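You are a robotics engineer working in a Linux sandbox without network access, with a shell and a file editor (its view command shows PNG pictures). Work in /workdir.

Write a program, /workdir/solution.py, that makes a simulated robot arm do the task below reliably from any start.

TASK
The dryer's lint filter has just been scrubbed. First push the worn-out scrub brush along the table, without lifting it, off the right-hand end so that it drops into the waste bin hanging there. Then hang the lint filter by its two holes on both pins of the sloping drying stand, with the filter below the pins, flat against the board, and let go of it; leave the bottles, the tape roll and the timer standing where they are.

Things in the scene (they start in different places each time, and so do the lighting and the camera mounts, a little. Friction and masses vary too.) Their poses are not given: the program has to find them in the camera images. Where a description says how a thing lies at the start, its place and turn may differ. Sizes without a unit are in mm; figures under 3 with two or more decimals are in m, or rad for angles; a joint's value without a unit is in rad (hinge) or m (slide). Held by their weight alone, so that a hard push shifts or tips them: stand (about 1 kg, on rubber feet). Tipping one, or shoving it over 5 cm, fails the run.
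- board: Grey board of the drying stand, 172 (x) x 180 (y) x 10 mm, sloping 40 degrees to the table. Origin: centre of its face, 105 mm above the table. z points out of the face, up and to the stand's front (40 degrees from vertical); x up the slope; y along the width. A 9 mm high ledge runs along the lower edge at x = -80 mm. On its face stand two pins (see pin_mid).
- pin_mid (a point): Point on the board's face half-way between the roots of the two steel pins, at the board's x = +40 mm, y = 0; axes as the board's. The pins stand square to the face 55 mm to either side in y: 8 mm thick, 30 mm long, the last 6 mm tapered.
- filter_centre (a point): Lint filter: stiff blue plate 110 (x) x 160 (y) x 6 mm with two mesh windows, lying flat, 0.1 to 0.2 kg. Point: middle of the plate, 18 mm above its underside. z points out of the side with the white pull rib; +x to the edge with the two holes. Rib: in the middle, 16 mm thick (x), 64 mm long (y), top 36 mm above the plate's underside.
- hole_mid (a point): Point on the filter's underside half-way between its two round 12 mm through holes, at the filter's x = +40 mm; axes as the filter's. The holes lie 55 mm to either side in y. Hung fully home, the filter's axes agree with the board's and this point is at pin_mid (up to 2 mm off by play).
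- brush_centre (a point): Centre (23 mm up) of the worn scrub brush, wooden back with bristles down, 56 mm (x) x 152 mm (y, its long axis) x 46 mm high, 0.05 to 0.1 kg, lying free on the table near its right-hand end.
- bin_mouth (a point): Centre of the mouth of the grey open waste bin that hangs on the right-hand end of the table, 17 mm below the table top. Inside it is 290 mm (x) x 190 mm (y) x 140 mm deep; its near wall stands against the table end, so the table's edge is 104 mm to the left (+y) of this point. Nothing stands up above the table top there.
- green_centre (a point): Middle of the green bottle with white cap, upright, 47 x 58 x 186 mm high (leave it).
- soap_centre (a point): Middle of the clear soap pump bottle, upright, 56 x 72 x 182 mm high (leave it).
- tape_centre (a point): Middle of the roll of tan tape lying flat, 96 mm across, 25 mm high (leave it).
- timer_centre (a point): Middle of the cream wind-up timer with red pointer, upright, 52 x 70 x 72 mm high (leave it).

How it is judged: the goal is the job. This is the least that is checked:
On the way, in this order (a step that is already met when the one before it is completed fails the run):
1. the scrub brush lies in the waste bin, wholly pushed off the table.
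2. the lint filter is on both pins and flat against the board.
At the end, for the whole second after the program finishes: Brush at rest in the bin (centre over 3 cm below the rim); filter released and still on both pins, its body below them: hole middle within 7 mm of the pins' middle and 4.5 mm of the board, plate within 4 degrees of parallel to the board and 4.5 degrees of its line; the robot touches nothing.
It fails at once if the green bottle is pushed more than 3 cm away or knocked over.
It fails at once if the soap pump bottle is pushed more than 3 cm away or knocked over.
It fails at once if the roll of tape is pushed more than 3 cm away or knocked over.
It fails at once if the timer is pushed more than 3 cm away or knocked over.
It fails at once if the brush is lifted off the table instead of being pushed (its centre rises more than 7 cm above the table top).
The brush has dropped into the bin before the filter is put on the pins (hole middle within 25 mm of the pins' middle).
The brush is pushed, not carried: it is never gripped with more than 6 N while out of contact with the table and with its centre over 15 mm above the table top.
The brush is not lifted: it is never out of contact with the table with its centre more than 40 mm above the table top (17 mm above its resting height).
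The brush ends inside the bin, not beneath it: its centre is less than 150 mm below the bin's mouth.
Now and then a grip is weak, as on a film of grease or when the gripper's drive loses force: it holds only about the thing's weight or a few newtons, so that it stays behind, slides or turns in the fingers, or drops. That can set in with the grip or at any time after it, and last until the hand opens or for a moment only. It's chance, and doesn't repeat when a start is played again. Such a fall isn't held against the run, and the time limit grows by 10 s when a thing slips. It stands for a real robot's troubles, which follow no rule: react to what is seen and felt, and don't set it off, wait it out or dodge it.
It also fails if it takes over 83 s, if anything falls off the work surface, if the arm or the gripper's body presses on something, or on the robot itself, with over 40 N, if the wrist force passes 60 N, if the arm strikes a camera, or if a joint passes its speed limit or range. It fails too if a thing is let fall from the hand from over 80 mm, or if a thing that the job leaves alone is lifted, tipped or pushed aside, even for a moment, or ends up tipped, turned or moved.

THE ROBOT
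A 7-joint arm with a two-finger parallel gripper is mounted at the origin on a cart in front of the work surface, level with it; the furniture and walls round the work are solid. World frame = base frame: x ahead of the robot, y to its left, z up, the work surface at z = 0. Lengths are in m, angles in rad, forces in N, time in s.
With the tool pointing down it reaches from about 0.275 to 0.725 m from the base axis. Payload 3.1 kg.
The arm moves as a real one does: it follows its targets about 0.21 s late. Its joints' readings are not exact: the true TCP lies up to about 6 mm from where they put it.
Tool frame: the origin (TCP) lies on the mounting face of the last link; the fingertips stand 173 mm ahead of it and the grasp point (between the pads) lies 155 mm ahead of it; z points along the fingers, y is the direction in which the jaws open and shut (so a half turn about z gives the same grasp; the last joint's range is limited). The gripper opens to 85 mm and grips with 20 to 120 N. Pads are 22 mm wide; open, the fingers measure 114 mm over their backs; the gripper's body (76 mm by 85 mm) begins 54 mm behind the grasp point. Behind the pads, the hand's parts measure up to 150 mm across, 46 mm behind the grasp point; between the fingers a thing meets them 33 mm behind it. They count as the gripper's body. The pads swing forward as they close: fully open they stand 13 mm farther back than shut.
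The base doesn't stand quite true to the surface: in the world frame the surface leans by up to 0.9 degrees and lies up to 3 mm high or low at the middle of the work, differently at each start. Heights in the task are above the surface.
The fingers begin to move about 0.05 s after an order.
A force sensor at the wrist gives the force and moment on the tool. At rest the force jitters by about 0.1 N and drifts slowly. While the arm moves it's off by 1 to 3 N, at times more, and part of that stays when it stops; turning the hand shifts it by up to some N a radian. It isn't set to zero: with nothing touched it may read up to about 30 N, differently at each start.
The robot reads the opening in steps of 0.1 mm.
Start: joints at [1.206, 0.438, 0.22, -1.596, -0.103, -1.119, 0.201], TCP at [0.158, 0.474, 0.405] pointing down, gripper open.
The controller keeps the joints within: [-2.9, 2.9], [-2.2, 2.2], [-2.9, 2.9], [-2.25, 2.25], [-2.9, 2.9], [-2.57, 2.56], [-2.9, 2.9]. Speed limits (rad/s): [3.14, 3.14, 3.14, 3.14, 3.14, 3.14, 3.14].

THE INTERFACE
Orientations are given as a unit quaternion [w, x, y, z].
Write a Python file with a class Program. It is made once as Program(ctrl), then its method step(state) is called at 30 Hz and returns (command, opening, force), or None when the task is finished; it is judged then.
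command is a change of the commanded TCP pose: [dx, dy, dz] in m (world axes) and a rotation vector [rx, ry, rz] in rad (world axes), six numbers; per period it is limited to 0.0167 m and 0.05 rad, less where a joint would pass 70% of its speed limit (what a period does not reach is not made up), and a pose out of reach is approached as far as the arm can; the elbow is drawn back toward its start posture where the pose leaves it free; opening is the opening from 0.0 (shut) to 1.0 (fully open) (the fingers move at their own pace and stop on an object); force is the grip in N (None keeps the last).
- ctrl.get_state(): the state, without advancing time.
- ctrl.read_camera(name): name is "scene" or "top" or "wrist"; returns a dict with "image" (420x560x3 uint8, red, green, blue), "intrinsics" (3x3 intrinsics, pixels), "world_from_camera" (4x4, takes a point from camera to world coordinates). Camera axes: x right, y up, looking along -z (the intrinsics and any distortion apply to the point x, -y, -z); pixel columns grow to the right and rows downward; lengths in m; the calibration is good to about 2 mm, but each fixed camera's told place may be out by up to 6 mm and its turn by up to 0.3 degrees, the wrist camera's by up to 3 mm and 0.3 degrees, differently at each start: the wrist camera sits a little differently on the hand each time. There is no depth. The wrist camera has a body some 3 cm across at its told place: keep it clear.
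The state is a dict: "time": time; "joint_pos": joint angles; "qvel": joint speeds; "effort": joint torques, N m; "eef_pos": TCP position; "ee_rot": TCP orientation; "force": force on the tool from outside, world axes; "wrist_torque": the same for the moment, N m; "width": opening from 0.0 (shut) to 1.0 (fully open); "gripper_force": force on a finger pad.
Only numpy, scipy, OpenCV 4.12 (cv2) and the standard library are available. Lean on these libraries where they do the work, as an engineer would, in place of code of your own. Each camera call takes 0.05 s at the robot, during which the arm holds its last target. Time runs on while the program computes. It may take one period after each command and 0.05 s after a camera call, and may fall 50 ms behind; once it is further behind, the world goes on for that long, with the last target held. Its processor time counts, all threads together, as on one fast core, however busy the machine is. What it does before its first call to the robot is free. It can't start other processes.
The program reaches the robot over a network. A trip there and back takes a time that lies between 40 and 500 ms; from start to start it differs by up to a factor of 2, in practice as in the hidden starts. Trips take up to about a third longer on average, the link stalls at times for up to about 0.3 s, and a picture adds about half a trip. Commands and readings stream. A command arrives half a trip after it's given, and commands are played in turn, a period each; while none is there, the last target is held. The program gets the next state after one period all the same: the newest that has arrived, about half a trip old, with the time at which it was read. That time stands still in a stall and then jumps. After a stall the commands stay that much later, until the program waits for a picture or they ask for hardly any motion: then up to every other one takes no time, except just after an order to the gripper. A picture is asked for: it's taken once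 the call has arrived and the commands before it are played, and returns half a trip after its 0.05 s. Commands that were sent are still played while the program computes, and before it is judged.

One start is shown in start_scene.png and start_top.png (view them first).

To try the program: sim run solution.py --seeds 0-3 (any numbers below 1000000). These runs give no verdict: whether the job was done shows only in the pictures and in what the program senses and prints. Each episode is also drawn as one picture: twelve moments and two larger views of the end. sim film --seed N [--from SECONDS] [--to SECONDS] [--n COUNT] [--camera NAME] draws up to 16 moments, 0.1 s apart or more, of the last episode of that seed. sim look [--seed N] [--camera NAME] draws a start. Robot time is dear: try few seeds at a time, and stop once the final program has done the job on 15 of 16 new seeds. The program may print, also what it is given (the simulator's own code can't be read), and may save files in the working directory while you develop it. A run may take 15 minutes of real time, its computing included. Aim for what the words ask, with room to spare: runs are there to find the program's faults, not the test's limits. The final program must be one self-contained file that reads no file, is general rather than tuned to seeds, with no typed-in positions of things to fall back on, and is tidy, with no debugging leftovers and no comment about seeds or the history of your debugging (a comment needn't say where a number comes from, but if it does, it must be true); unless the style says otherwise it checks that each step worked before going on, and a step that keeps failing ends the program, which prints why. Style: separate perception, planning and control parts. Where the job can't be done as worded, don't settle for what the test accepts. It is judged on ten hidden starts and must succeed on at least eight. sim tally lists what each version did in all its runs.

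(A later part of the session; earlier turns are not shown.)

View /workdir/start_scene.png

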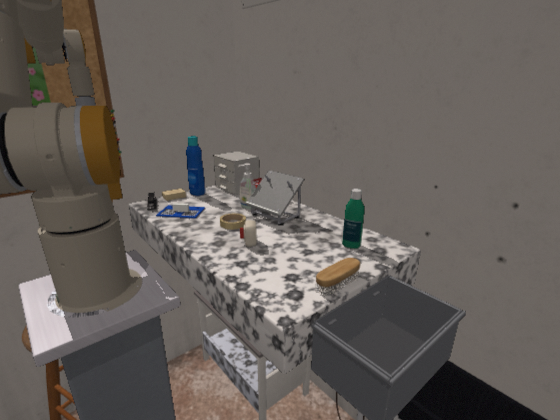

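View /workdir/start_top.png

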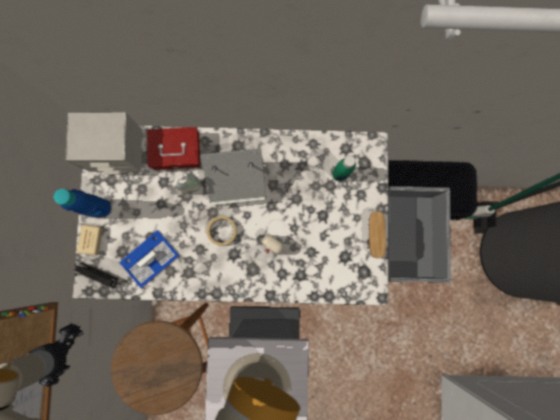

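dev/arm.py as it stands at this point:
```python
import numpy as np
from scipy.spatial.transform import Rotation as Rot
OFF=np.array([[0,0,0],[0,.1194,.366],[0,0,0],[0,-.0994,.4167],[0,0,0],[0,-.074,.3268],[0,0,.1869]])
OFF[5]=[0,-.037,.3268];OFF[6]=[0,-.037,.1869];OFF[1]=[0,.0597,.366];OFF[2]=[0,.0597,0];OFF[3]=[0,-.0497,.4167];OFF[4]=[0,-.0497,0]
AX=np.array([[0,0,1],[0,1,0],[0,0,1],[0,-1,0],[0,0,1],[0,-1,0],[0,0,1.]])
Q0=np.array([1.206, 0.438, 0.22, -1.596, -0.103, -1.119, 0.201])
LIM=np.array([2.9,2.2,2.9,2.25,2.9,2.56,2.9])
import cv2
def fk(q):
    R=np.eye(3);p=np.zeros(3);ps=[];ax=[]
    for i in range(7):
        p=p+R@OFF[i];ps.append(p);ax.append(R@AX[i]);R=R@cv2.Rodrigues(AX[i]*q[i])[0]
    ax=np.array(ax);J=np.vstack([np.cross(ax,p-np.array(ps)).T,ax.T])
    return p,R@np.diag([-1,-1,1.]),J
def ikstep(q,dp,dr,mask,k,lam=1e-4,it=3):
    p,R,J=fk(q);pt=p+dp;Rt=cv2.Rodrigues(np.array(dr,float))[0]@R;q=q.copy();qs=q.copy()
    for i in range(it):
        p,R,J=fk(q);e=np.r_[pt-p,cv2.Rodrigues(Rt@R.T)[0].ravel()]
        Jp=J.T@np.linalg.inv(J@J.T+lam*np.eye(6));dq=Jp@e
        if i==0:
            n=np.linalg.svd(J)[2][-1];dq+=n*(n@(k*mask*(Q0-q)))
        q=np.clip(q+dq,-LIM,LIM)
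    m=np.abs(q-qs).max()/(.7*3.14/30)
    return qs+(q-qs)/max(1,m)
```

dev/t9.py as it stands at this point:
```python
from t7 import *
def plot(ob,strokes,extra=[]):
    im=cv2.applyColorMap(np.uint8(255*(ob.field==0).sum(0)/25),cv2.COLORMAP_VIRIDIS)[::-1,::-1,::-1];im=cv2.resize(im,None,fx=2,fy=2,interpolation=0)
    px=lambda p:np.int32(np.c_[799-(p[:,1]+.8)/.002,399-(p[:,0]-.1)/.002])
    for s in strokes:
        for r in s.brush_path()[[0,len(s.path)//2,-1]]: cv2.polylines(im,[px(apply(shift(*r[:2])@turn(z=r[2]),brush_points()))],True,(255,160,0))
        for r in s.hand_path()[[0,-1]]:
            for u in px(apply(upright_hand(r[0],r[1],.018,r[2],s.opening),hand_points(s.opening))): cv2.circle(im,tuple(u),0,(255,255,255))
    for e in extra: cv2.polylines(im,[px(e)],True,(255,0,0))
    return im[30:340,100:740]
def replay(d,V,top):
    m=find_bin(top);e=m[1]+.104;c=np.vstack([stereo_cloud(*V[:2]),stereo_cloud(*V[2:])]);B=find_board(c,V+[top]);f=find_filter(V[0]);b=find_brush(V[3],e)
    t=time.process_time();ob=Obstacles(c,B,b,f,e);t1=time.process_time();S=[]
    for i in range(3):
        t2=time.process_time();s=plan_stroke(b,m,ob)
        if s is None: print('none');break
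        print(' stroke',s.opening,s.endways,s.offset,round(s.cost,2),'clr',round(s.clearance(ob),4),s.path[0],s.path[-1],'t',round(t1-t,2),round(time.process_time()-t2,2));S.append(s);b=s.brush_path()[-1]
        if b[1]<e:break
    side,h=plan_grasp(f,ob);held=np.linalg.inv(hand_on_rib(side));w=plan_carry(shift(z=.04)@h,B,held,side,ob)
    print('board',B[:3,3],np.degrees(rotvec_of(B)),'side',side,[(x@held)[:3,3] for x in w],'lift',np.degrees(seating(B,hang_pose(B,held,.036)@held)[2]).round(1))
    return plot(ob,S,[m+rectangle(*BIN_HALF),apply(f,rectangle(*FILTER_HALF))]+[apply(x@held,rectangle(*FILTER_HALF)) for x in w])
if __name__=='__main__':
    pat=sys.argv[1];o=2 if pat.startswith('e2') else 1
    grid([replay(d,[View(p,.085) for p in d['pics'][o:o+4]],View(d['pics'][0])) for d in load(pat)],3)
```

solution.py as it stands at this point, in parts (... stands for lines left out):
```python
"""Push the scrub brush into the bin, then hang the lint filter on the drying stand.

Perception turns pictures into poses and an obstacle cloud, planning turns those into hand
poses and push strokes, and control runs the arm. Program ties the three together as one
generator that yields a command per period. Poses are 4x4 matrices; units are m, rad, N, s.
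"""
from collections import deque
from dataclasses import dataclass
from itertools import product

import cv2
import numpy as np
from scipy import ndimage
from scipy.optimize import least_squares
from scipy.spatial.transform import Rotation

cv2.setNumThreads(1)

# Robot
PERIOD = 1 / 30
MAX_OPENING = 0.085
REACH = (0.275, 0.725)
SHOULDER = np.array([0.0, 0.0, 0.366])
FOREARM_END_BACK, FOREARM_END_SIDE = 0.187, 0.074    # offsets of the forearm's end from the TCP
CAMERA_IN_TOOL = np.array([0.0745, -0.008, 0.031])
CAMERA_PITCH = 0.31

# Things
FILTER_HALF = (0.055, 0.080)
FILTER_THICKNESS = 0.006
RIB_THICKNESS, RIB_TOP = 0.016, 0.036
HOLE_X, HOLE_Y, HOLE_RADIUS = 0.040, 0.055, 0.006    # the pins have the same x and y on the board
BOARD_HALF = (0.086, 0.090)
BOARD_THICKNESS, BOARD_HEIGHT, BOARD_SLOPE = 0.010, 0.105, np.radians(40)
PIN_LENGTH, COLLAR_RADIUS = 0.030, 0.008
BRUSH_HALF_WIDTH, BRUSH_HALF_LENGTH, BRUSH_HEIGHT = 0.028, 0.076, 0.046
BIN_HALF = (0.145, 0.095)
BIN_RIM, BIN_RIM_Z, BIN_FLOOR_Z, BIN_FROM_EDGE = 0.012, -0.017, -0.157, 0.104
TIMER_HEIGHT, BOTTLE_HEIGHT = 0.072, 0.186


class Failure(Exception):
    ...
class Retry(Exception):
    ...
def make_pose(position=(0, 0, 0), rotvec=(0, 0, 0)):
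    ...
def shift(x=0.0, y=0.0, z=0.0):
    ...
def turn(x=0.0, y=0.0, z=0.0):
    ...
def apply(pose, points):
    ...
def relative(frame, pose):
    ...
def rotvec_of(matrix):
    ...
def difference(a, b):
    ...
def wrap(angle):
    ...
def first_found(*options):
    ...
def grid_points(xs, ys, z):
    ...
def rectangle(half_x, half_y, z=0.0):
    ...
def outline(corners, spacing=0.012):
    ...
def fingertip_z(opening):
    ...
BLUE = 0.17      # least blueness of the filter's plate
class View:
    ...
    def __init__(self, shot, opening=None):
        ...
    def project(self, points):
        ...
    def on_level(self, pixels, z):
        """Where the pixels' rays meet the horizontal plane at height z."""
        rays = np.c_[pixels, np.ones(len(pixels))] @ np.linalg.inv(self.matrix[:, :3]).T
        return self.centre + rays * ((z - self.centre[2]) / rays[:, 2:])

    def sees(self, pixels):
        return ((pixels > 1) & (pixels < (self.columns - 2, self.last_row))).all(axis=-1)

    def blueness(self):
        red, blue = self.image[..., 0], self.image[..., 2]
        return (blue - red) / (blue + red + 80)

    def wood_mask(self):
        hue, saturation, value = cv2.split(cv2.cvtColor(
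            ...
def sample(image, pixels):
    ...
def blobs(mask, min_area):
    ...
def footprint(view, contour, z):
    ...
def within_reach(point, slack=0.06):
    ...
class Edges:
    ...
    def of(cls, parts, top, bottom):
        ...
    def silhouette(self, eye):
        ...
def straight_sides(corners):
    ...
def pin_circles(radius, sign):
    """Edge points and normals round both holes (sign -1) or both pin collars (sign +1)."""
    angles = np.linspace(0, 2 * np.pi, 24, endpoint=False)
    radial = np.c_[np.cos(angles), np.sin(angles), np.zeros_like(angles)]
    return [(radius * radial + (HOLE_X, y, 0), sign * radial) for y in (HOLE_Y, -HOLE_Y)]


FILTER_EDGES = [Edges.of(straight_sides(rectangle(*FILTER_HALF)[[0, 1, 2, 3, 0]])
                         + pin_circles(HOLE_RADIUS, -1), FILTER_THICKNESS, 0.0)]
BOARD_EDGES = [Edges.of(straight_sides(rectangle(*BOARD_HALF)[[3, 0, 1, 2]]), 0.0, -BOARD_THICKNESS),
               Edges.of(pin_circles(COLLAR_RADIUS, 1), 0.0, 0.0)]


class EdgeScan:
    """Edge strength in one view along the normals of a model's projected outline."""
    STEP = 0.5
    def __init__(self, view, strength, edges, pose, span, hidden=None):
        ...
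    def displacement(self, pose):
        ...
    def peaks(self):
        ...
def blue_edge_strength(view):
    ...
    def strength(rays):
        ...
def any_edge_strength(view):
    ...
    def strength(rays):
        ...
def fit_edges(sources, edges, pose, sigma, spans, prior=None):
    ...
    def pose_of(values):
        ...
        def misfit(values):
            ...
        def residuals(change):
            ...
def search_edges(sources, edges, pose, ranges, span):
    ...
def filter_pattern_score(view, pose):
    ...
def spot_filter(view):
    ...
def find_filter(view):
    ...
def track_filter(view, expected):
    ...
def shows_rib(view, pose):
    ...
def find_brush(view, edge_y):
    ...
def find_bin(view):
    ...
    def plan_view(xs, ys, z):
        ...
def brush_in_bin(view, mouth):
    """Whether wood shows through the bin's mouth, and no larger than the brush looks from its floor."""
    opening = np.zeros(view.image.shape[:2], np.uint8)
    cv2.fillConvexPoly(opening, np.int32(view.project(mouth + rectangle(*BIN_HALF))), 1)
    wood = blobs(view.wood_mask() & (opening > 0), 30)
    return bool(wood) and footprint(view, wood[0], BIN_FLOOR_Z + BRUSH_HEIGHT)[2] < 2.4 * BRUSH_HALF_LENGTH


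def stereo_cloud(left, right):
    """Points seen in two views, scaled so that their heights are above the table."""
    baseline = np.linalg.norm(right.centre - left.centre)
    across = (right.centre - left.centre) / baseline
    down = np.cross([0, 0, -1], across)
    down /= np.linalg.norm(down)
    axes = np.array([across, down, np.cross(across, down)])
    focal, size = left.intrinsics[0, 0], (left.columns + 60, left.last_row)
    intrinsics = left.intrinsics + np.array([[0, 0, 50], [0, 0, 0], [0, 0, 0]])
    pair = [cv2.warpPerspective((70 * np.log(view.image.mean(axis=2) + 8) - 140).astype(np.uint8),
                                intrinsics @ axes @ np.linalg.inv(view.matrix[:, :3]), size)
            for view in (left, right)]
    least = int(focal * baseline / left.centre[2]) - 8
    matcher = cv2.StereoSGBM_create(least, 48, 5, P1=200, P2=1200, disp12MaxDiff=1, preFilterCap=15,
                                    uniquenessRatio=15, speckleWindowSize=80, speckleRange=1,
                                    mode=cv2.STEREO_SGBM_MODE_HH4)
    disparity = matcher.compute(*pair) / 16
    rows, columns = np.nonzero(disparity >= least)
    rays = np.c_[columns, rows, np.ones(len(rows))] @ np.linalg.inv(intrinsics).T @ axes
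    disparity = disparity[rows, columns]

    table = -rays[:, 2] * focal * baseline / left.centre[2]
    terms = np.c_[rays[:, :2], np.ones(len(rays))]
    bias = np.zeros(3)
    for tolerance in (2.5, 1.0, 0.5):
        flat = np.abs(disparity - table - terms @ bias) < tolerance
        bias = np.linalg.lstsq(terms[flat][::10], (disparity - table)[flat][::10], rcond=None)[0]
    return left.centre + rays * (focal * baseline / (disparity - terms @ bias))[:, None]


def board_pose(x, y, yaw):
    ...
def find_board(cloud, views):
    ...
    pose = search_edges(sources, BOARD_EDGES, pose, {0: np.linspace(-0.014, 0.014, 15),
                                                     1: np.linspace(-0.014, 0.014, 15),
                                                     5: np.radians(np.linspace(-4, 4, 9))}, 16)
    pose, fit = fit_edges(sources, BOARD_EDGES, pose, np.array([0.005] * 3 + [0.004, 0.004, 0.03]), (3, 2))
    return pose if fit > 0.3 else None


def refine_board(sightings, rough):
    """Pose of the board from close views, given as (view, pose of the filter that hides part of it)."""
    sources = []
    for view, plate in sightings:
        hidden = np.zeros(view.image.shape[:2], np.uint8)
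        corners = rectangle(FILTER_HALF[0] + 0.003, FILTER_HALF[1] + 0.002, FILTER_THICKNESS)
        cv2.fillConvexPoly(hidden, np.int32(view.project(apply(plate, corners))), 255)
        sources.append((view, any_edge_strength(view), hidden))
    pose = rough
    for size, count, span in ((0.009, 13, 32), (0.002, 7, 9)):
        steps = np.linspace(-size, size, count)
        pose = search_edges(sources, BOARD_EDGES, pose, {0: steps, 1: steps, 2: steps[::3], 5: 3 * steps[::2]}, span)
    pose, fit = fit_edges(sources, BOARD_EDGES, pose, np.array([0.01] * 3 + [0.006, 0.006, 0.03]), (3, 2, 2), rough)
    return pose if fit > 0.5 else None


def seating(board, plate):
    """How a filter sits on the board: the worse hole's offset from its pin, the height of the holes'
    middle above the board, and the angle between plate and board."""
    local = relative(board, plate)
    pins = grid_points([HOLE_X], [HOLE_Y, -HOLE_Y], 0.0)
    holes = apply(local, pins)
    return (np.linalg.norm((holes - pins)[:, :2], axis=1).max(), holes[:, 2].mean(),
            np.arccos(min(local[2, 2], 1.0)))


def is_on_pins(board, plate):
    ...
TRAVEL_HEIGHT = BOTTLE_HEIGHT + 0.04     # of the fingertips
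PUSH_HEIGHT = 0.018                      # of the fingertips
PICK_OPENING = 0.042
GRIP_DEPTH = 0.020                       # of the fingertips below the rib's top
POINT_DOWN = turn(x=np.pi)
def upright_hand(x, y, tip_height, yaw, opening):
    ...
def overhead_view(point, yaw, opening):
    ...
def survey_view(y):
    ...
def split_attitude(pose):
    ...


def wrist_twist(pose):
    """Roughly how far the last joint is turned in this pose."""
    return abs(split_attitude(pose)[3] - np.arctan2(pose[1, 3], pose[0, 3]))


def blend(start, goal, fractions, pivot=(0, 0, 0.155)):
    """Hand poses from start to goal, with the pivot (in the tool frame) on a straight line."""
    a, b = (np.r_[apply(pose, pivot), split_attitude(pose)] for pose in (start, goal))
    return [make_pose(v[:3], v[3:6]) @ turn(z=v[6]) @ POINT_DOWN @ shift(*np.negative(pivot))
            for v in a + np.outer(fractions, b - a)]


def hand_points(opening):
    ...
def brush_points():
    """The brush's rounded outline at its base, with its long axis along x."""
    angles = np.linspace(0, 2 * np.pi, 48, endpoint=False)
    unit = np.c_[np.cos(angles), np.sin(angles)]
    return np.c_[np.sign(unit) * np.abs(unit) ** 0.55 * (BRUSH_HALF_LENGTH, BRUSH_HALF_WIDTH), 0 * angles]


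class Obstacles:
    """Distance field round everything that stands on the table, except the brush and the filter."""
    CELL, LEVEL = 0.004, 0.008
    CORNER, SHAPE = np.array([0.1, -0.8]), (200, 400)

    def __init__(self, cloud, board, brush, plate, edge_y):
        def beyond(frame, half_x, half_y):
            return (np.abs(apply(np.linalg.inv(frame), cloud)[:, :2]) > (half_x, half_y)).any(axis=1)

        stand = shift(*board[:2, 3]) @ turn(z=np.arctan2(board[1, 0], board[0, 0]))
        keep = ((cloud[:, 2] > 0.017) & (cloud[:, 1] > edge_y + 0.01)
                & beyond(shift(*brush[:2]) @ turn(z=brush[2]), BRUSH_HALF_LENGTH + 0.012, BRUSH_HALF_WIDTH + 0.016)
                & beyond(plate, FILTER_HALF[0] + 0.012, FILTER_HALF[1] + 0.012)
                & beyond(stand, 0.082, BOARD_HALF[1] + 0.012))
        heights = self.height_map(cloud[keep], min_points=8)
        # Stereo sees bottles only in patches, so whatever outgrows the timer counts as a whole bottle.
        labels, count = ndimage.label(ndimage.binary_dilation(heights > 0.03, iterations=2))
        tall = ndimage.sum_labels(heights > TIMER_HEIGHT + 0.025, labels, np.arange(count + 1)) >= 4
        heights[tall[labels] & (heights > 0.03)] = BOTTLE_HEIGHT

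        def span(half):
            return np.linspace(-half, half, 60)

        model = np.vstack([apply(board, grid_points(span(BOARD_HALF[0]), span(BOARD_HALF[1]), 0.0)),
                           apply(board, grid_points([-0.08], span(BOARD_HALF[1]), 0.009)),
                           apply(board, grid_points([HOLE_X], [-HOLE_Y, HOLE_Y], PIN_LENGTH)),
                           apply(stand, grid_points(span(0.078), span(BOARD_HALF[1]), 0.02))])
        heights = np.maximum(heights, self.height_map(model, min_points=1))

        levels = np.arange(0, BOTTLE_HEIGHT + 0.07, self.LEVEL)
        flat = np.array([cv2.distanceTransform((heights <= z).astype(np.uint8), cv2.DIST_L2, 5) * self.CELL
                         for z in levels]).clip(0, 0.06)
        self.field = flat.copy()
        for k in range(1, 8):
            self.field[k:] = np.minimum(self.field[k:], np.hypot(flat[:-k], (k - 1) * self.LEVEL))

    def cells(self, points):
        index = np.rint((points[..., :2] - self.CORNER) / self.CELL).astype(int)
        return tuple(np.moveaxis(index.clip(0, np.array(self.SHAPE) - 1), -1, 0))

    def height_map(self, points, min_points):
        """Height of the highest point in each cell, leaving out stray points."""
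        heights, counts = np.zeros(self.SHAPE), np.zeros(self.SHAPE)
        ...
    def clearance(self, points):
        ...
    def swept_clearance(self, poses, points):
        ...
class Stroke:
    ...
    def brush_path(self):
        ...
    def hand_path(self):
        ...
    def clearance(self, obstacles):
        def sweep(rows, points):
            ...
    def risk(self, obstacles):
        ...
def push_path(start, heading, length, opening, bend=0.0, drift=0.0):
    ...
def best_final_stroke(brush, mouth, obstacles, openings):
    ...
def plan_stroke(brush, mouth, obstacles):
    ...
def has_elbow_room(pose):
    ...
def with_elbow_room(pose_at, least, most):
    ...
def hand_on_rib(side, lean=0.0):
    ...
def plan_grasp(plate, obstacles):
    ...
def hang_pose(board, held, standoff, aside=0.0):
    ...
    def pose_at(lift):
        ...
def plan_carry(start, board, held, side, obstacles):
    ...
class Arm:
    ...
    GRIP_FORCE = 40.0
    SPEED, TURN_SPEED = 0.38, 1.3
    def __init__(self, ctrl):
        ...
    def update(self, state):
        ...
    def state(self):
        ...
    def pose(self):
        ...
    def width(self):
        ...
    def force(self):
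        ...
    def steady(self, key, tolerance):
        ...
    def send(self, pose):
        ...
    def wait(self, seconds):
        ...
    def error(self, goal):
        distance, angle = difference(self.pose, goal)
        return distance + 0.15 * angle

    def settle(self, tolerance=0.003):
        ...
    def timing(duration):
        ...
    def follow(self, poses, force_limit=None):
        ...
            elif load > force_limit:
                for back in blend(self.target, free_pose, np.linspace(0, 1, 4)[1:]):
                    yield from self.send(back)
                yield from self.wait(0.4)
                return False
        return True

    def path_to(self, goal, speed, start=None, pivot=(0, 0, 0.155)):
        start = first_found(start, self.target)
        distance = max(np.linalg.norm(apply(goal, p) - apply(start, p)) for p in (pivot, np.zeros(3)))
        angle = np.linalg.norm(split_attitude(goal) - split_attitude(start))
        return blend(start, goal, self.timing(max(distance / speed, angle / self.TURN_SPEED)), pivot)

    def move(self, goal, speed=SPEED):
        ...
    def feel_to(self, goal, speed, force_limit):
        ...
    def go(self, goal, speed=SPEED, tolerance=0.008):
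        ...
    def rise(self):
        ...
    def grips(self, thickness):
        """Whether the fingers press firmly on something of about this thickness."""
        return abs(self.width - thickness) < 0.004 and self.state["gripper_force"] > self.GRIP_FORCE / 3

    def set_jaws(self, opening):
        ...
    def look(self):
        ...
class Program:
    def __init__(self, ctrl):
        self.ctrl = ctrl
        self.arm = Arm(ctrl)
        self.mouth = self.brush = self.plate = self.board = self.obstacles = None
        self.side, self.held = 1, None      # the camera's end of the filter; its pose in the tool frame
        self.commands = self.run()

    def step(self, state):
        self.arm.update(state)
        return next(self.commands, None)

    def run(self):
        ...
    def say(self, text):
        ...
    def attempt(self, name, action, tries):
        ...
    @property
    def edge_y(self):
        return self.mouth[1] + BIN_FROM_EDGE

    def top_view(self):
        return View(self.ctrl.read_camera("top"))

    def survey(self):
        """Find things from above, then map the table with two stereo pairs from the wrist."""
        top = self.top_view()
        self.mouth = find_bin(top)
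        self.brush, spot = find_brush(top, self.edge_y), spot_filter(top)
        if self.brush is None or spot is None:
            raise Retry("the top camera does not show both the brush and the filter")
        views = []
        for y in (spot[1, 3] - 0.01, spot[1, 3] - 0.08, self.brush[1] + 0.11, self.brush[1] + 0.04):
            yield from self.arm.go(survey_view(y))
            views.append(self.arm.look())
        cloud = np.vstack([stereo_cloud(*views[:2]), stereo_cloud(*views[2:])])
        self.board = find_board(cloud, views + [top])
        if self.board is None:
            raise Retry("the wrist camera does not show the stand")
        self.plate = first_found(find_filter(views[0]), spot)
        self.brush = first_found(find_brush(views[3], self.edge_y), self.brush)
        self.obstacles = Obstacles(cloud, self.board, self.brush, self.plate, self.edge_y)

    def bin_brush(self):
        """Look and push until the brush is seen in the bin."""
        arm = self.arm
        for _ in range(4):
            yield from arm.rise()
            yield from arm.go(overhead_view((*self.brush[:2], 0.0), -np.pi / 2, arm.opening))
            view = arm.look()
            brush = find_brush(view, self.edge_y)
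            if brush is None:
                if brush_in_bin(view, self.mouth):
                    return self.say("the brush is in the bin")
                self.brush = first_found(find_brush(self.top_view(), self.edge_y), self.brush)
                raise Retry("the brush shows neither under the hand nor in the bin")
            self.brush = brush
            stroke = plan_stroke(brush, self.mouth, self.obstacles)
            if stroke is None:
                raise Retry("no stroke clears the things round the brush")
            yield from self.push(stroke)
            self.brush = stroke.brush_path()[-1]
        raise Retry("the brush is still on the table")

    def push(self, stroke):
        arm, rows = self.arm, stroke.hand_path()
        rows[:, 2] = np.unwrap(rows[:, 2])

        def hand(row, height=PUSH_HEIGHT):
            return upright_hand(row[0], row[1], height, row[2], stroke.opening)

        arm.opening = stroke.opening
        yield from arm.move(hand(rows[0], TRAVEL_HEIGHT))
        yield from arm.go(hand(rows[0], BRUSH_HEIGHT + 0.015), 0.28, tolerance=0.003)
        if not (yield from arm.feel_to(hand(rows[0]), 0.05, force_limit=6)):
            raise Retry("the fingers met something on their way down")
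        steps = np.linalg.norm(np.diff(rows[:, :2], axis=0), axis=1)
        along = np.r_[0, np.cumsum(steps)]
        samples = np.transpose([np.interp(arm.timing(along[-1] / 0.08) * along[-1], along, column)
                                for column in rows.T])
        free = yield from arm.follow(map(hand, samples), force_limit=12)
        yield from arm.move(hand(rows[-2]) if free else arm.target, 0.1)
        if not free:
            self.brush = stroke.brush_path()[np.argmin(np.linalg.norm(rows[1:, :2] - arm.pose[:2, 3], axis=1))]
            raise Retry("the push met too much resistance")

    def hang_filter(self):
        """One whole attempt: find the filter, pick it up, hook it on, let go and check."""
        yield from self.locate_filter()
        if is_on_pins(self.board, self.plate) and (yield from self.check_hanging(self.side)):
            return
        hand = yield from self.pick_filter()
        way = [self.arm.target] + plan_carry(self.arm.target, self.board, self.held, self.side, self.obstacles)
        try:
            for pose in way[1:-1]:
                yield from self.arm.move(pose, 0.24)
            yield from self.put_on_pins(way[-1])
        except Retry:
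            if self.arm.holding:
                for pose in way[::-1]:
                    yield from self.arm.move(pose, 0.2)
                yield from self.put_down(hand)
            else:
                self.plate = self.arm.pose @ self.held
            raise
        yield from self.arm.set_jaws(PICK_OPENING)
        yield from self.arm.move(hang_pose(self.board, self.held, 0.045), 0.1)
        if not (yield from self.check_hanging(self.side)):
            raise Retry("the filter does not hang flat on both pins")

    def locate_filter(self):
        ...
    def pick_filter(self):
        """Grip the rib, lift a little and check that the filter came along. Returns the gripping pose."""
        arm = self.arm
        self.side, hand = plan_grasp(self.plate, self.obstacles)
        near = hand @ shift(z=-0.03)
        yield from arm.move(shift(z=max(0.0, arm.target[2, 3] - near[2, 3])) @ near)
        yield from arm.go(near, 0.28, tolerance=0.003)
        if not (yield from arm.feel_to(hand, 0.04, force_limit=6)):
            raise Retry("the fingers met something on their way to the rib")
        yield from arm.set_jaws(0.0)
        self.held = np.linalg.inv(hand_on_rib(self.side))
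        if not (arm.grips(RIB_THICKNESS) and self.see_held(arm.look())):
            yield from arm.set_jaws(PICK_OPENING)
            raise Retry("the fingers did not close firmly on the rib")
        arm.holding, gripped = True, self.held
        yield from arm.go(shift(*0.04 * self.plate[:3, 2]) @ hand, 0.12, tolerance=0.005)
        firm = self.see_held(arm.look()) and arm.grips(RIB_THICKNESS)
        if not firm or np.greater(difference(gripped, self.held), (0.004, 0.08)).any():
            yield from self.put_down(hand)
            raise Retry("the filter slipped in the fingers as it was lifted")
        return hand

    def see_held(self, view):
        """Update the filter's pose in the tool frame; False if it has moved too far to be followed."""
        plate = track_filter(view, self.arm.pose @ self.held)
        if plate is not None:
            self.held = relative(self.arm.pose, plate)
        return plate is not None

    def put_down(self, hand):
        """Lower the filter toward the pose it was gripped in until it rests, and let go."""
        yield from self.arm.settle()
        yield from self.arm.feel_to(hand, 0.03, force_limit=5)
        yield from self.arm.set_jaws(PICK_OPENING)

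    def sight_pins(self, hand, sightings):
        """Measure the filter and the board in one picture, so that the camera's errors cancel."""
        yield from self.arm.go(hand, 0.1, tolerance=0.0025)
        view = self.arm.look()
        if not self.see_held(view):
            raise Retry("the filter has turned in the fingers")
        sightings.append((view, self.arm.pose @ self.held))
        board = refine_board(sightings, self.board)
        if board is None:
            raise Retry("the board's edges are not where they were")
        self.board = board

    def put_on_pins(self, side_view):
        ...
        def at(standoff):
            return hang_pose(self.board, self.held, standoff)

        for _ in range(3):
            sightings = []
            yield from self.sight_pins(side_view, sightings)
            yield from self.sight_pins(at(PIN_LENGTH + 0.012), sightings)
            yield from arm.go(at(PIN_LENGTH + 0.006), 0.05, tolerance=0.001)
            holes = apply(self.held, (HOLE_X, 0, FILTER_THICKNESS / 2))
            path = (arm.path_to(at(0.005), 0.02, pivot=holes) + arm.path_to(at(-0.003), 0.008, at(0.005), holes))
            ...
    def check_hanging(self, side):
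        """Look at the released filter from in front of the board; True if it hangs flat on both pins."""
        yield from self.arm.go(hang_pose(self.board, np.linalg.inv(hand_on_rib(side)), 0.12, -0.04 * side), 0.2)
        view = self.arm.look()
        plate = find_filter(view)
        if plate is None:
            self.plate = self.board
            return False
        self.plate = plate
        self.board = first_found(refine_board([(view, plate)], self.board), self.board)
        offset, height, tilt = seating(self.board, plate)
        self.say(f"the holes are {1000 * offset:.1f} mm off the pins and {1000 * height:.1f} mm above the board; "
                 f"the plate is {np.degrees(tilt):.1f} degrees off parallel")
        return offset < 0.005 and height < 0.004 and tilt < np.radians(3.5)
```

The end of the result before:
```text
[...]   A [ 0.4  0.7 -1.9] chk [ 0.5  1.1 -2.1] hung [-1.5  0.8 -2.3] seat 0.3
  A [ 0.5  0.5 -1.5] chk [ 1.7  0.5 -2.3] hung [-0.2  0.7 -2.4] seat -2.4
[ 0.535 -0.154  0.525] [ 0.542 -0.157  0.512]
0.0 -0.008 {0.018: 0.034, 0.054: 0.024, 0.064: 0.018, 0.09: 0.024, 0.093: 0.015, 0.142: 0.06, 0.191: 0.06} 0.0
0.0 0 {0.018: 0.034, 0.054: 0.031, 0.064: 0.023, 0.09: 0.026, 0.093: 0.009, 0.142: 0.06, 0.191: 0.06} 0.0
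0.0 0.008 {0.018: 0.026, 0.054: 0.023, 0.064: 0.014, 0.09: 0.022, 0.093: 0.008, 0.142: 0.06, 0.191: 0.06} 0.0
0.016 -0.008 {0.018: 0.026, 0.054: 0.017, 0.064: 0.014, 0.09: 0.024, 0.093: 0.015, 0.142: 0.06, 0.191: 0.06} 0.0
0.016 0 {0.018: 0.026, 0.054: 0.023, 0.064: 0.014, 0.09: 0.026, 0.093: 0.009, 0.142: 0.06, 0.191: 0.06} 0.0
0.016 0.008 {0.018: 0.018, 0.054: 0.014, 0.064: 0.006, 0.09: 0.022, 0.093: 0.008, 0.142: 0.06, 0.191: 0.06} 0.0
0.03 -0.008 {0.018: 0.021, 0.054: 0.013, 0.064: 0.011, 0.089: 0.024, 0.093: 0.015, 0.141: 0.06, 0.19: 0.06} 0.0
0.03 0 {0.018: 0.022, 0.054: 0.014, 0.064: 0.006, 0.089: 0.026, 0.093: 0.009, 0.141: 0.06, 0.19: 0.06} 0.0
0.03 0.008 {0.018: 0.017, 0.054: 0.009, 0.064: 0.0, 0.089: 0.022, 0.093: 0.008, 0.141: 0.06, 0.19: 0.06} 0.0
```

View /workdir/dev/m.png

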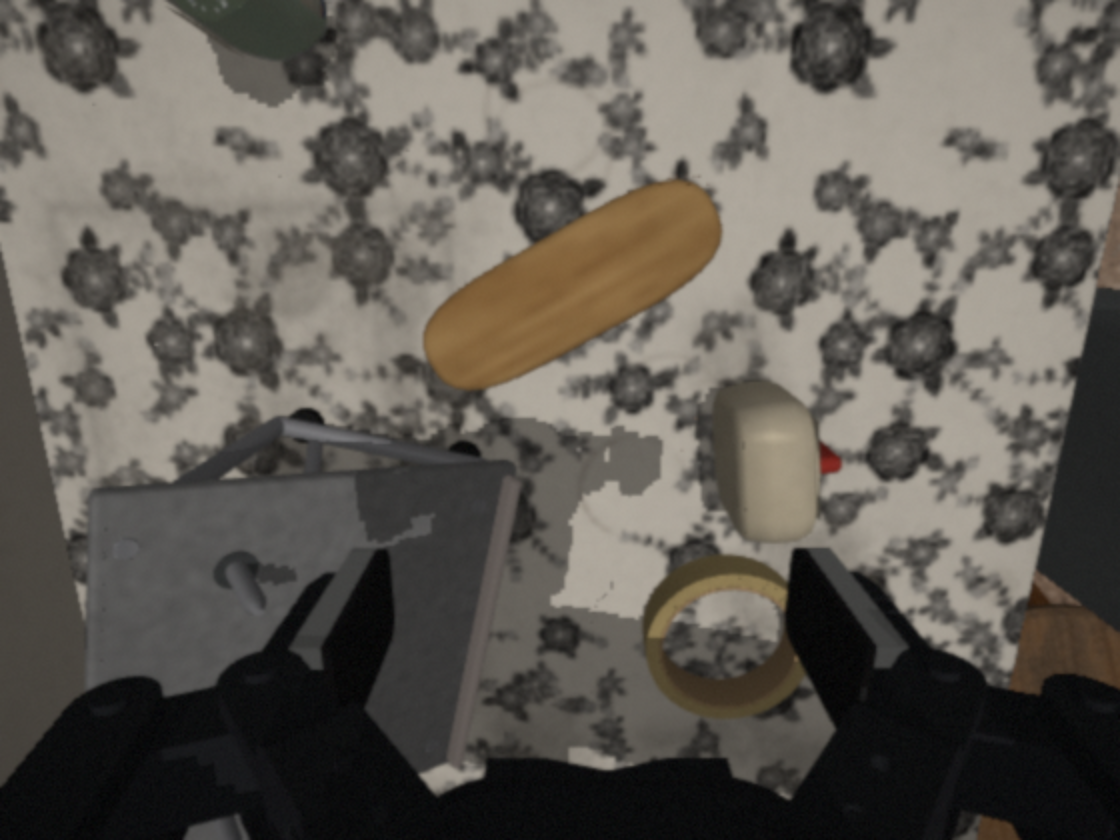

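```bash
cd /workdir; cat > dev/ed.py <<'E'
s=open('/workdir/solution.py').read()
def rep(a,b):
    global s
    assert s.count(a)==1,(s.count(a),a)
    s=s.replace(a,b)
def between(a,b,new):
    global s
    i=s.index(a);j=s.index(b,i) if b else len(s)
    s=s[:i]+new+s[j:]
def save(): open('/workdir/solution.py','w').write(s)
E
cd dev; python3 - <<'E'
from ed import *
rep('PIN_LENGTH, COLLAR_RADIUS = 0.030, 0.008','BOARD_BEVEL, PIN_LENGTH, COLLAR_RADIUS = 0.0015, 0.030, 0.008')
rep('[[3, 0, 1, 2]]), 0.0, -BOARD_THICKNESS)','[[3, 0, 1, 2]]), -BOARD_BEVEL, -BOARD_THICKNESS)')
rep('''    def blueness(self):''','''    def mask_of(self, points):
        """The pixels covered by the convex hull of the points."""
        mask = np.zeros(self.image.shape[:2], np.uint8)
        return cv2.fillConvexPoly(mask, cv2.convexHull(np.int32(self.project(points))), 255)

    def blueness(self):''')
between('    opening = np.zeros(view.image','    return bool(wood)','''    wood = blobs(view.wood_mask() & (view.mask_of(mouth + rectangle(*BIN_HALF)) > 0), 30)
''')
rep('''def stereo_cloud(left, right):
    """Points seen in two views, scaled so that their heights are above the table."""''','''def stereo_cloud(left, right, ignored):
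    """Points seen in two views, except in the ignored bodies (each given by points round it).

    Small errors in the two camera poses skew all depths, so the table is levelled to z = 0.
    """''')
rep('''    return left.centre + rays * (focal * baseline / (disparity - terms @ bias))[:, None]
''','''    cloud = left.centre + rays * (focal * baseline / (disparity - terms @ bias))[:, None]
    columns, rows = np.int32(left.project(cloud)).clip(0, (left.columns - 1, left.last_row)).T
    return cloud[np.max([left.mask_of(body) for body in ignored], axis=0)[rows, columns] == 0]
''')
between('def refine_board','def seating','''def refine_board(sightings, rough, slack=0.009):
    """Pose of the board, within slack of the rough one, from close (view, filter pose) sightings."""
    cover = rectangle(FILTER_HALF[0] + 0.003, FILTER_HALF[1] + 0.002, FILTER_THICKNESS)
    sources = [(view, any_edge_strength(view), view.mask_of(apply(plate, cover))) for view, plate in sightings]
    pose = rough
    for size, count in ((slack, 13), (slack / 4, 7)):
        steps = np.linspace(-size, size, count)
        ranges = {0: steps, 1: steps, 2: steps[::3], 5: 3 * steps[::2]}
        pose = search_edges(sources, BOARD_EDGES, pose, ranges, 2 + 3300 * size)
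    sigma = np.array([slack, slack, slack, 0.006, 0.006, 3 * slack])
    pose, fit = fit_edges(sources, BOARD_EDGES, pose, sigma, (3, 2, 2), rough)
    return pose if fit > 0.5 else None


''')
between('class Obstacles','        def span(half)','''def brush_body(brush, margin):
    """Corners of a box round the brush."""
    corners = [rectangle(BRUSH_HALF_LENGTH + margin, BRUSH_HALF_WIDTH + margin, z) for z in (0.02, BRUSH_HEIGHT)]
    return apply(shift(*brush[:2]) @ turn(z=brush[2]), np.vstack(corners))


def filter_body(plate, margin):
    return apply(plate, rectangle(FILTER_HALF[0] + margin, FILTER_HALF[1] + margin))


class Obstacles:
    """Distance field round the stand and whatever else the cloud shows on the table."""
    CELL, LEVEL, SHAPE = 0.003, 0.006, (270, 500)

    def __init__(self, cloud, board, edge_y):
        self.corner = np.array([0.1, -0.75])
        stand = shift(*board[:2, 3]) @ turn(z=np.arctan2(board[1, 0], board[0, 0]))
        beside_stand = (np.abs(apply(np.linalg.inv(stand), cloud)[:, :2]) > (0.082, 0.102)).any(axis=1)
        heights = self.height_map(cloud[(cloud[:, 2] > 0.017) & (cloud[:, 1] > edge_y + 0.01) & beside_stand], 5)

        # Stereo sees smooth things only in patches: drop specks, and fill the rest out to the
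        # height of the timer or of a bottle.
        raised = heights > 0.033
        labels, count = ndimage.label(ndimage.binary_dilation(raised, iterations=3))
        for label in range(1, count + 1):
            patch = raised & (labels == label)
            tall = np.sum(heights[patch] > TIMER_HEIGHT + 0.025) >= 8
            if patch.sum() < 16:
                heights[patch] = 0
            else:
                hull = cv2.convexHull(np.argwhere(patch)[:, ::-1].astype(np.int32))
                cv2.fillConvexPoly(heights, hull, BOTTLE_HEIGHT if tall else TIMER_HEIGHT)

''')
rep('np.linspace(-half, half, 60)','np.linspace(-half, half, 90)')
rep('self.height_map(model, min_points=1)','self.height_map(model, 1)')
rep('''        for k in range(1, 8):''','''        for k in range(1, 10):''')
rep('''    def cells(self, points):
        index = np.rint((points[..., :2] - self.CORNER)''','''    def moved(self, offset):
        other = copy(self)
        other.corner = self.corner + offset
        return other

    def cells(self, points):
        index = np.rint((points[..., :2] - self.corner)''')
rep('from dataclasses','from copy import copy\nfrom dataclasses')
rep('''        distance, angle = difference(self.pose, goal)
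        return distance + 0.15 * angle''','''        distance, angle = difference(self.pose @ shift(*GRASP_POINT), goal @ shift(*GRASP_POINT))
        return distance + 0.06 * angle''')
import ed
ed.s=ed.s.replace('pivot=(0, 0, 0.155)','pivot=GRASP_POINT')
rep('REACH = (0.275','GRASP_POINT = (0.0, 0.0, 0.155)\nREACH = (0.275')
rep('self.GRIP_FORCE / 3','self.GRIP_FORCE / 2')
between('    def survey(self):','    def push(self','''    def survey(self):
        """Find things roughly with the top camera, then map the table."""
        self.top = self.top_view()
        self.mouth = find_bin(self.top)
        self.brush, self.plate = find_brush(self.top, self.edge_y), spot_filter(self.top)
        if self.brush is None or self.plate is None:
            raise Retry("the top camera does not show both the brush and the filter")
        yield from self.map_table()

    def map_table(self):
        """Take two stereo pairs with the wrist camera; a repeat takes them from other places."""
        views = []
        for y in np.add.outer([self.plate[1, 3], self.brush[1] + 0.12], [-0.005, -0.085]).ravel():
            yield from self.arm.go(survey_view(y - 0.05 * self.maps_made))
            views.append(self.arm.look())
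        self.maps_made += 1
        self.plate = first_found(find_filter(views[0]), self.plate)
        self.brush_on_map = find_brush(views[3], self.edge_y)
        self.brush = first_found(self.brush_on_map, self.brush)
        ignored = [brush_body(self.brush, 0.012), filter_body(self.plate, 0.012)]
        cloud = np.vstack([stereo_cloud(*views[:2], ignored), stereo_cloud(*views[2:], ignored)])
        self.board = first_found(find_board(cloud, views + [self.top]), self.board)
        if self.board is None:
            raise Retry("the wrist camera does not show the stand")
        self.obstacles = self.near_brush = Obstacles(cloud, self.board, self.edge_y)

    def bin_brush(self):
        """Look and push until the brush is seen in the bin."""
        arm = self.arm
        for _ in range(4):
            yield from arm.rise()
            yield from arm.go(overhead_view((*self.brush[:2], 0.0), -np.pi / 2, arm.opening))
            view = arm.look()
            brush = find_brush(view, self.edge_y)
            if brush is None:
                if brush_in_bin(view, self.mouth):
                    return self.say("the brush is in the bin")
                self.brush = first_found(find_brush(self.top_view(), self.edge_y), self.brush)
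                raise Retry("the brush shows neither under the hand nor in the bin")
            if self.brush_on_map is not None:
                # The close view is the truer one: shift the brush's neighbours along with it.
                self.near_brush = self.obstacles.moved((brush - self.brush_on_map)[:2].clip(-0.008, 0.008))
            self.brush, self.brush_on_map = brush, None
            stroke = plan_stroke(brush, self.mouth, self.near_brush)
            if stroke is None:
                yield from self.map_table()
                raise Retry("no stroke clears the things round the brush")
            yield from self.push(stroke)
            self.brush = stroke.brush_path()[-1]
        raise Retry("the brush is still on the table")

''')
between('        self.mouth = self.brush = self.plate','        self.commands','''        self.top = self.mouth = self.brush = self.plate = self.board = None
        self.obstacles = self.near_brush = self.brush_on_map = None
        self.maps_made = 0
        self.side = 1           # the end of the filter that the camera is over
        self.held = None        # the filter's pose in the tool frame
        self.mount = None       # the wrist camera's pose in the tool frame
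''')
between('        yield from arm.set_jaws(0.0)','        arm.holding, gripped','''        self.held = np.linalg.inv(hand_on_rib(self.side))
        for _ in range(2):
            yield from arm.set_jaws(0.0)
            view = arm.look()
            self.mount = relative(arm.pose, view.pose)
            if self.see_held(view) and arm.grips(RIB_THICKNESS):
                break
            self.say("the grip is weak or askew; letting go")
            yield from arm.set_jaws(PICK_OPENING)
        else:
            raise Retry("the fingers did not close firmly on the rib")
''')
between('        plate = track_filter(view, self.arm.pose','    def put_down','''        hand = view.pose @ np.linalg.inv(self.mount)
        plate = track_filter(view, hand @ self.held)
        if plate is not None:
            self.held, self.plate = relative(hand, plate), plate
        return plate is not None

''')
rep('sightings.append((view, self.arm.pose @ self.held))','sightings.append((view, self.plate))')
rep('''                yield from self.put_down(hand)
            else:''','''                yield from self.put_down(hand)
            else:''')
rep('''        yield from self.arm.feel_to(hand, 0.03, force_limit=5)
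''','''        yield from self.arm.feel_to(hand, 0.03, force_limit=5)
        self.plate = hand @ np.linalg.inv(hand_on_rib(self.side))
''')
rep('tolerance=0.001)','tolerance=0.0012)')
between('            path = (arm.path_to(at(0.005)','                return\n','''            if (yield from arm.follow(arm.path_to(at(0.003), 0.018, holes), force_limit=6)):
                yield from arm.feel_to(at(-0.0015), 0.005, force_limit=3)
            if not self.see_held(arm.look()) or is_on_pins(self.board, self.plate):
''')
rep('''    def path_to(self, goal, speed, start=None, pivot=GRASP_POINT):
        start = first_found(start, self.target)
''','''    def path_to(self, goal, speed, pivot=GRASP_POINT):
        start = self.target
''')
rep('refine_board([(view, plate)], self.board), self.board)','refine_board([(view, plate)], self.board, 0.002), self.board)')
save()
E
sed -i 's/c=np.vstack(\[stereo_cloud(\*V\[:2\]),stereo_cloud(\*V\[2:\])\]);B=find_board(c,V+\[top\]);f=find_filter(V\[0\]);b=find_brush(V\[3\],e)/f=first_found(find_filter(V[0]),spot_filter(top));b=first_found(find_brush(V[3],e),find_brush(top,e));ig=[brush_body(b,.012),filter_body(f,.012)];c=np.vstack([stereo_cloud(*V[:2],ig),stereo_cloud(*V[2:],ig)]);B=find_board(c,V+[top])/; s/Obstacles(c,B,b,f,e)/Obstacles(c,B,e)/; s/cv2.resize(im,None,fx=2,fy=2,interpolation=0)/cv2.resize(im,None,fx=1.5,fy=1.5,interpolation=0)/; s/799-(p\[:,1\]+.8)/748.5-(p[:,1]+.75)/; s/399-(p/403.5-(p/; s|sum(0)/25|sum(0)/33|; s/100:740/50:690/' t9.py
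export OMP_NUM_THREADS=1 OPENBLAS_NUM_THREADS=1; python3 t9.py 'r[12]_*'
```

View /workdir/dev/m.png

```text
 stroke 0.07 False 0.0 0.5 clr 0.006 [ 0.488 -0.157 -0.992] [ 0.463 -0.487 -1.712] t 0.84 0.54
board [0.667 0.051 0.105] [  0.675 -40.101   2.343] side 1 [array([0.359, 0.272, 0.062]), array([0.603, 0.003, 0.184]), array([0.629, 0.004, 0.153])] lift 2.3
 stroke 0.016 False 0.0 2.62 clr 0.006 [ 0.428 -0.137 -1.203] [ 0.454 -0.187 -0.948] t 0.89 0.62
 stroke 0.07 False 0.0 0.31 clr 0.039 [ 0.454 -0.187 -0.948] [ 0.507 -0.484 -1.428] t 0.89 0.05
board [0.603 0.058 0.104] [ -4.623 -39.726 -13.76 ] side 1 [array([0.475, 0.265, 0.242]), array([0.526, 0.031, 0.258]), array([0.553, 0.024, 0.152])] lift 2.3
 stroke 0.016 False 0.004 2.88 clr 0.0113 [ 0.535 -0.154 -1.046] [ 0.557 -0.205 -1.301] t 0.64 0.67
 stroke 0.07 False 0.0 0.61 clr 0.0132 [ 0.557 -0.205 -1.301] [ 0.475 -0.48  -1.721] t 0.64 0.14
board [0.641 0.001 0.103] [ -5.092 -39.76  -12.107] side 1 [array([0.428, 0.319, 0.061]), array([0.39 , 0.215, 0.096]), array([ 0.567, -0.027,  0.182]), array([ 0.592, -0.033,  0.151])] lift 2.3
 stroke 0.024 True 0.0 2.0 clr 0.06 [ 0.349 -0.3    0.084] [ 0.484 -0.288  0.084] t 0.75 0.32
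 stroke 0.07 False 0.0 0.02 clr 0.0479 [ 0.484 -0.288 -1.487] [ 0.478 -0.488 -1.607] t 0.75 0.07
board [ 0.66  -0.07   0.103] [ -3.244 -39.897 -10.33 ] side 1 [array([0.451, 0.349, 0.062]), array([0.452, 0.214, 0.097]), array([ 0.586, -0.103,  0.182]), array([ 0.612, -0.107,  0.15 ])] lift 2.3
 stroke 0.055 False 0.0 1.48 clr 0.0162 [ 0.387 -0.189 -1.107] [ 0.532 -0.483 -1.287] t 0.64 0.06
board [0.548 0.067 0.105] [  2.305 -39.828   9.15 ] side 1 [array([0.461, 0.302, 0.063]), array([0.427, 0.215, 0.103]), array([0.481, 0.012, 0.197]), array([0.508, 0.016, 0.164])] lift 14.9
 stroke 0.024 True 0.0 2.0 clr 0.0192 [ 0.427 -0.201 -0.109] [ 0.562 -0.216 -0.109] t 0.65 0.58
 stroke 0.07 False 0.0 2.12 clr 0.0174 [ 0.562 -0.216 -1.68 ] [ 0.548 -0.488 -1.62 ] t 0.65 0.35
board [0.622 0.057 0.104] [  2.469 -39.867   8.677] side 1 [array([0.388, 0.215, 0.062]), array([0.56 , 0.003, 0.188]), array([0.586, 0.007, 0.156])] lift 4.9
```

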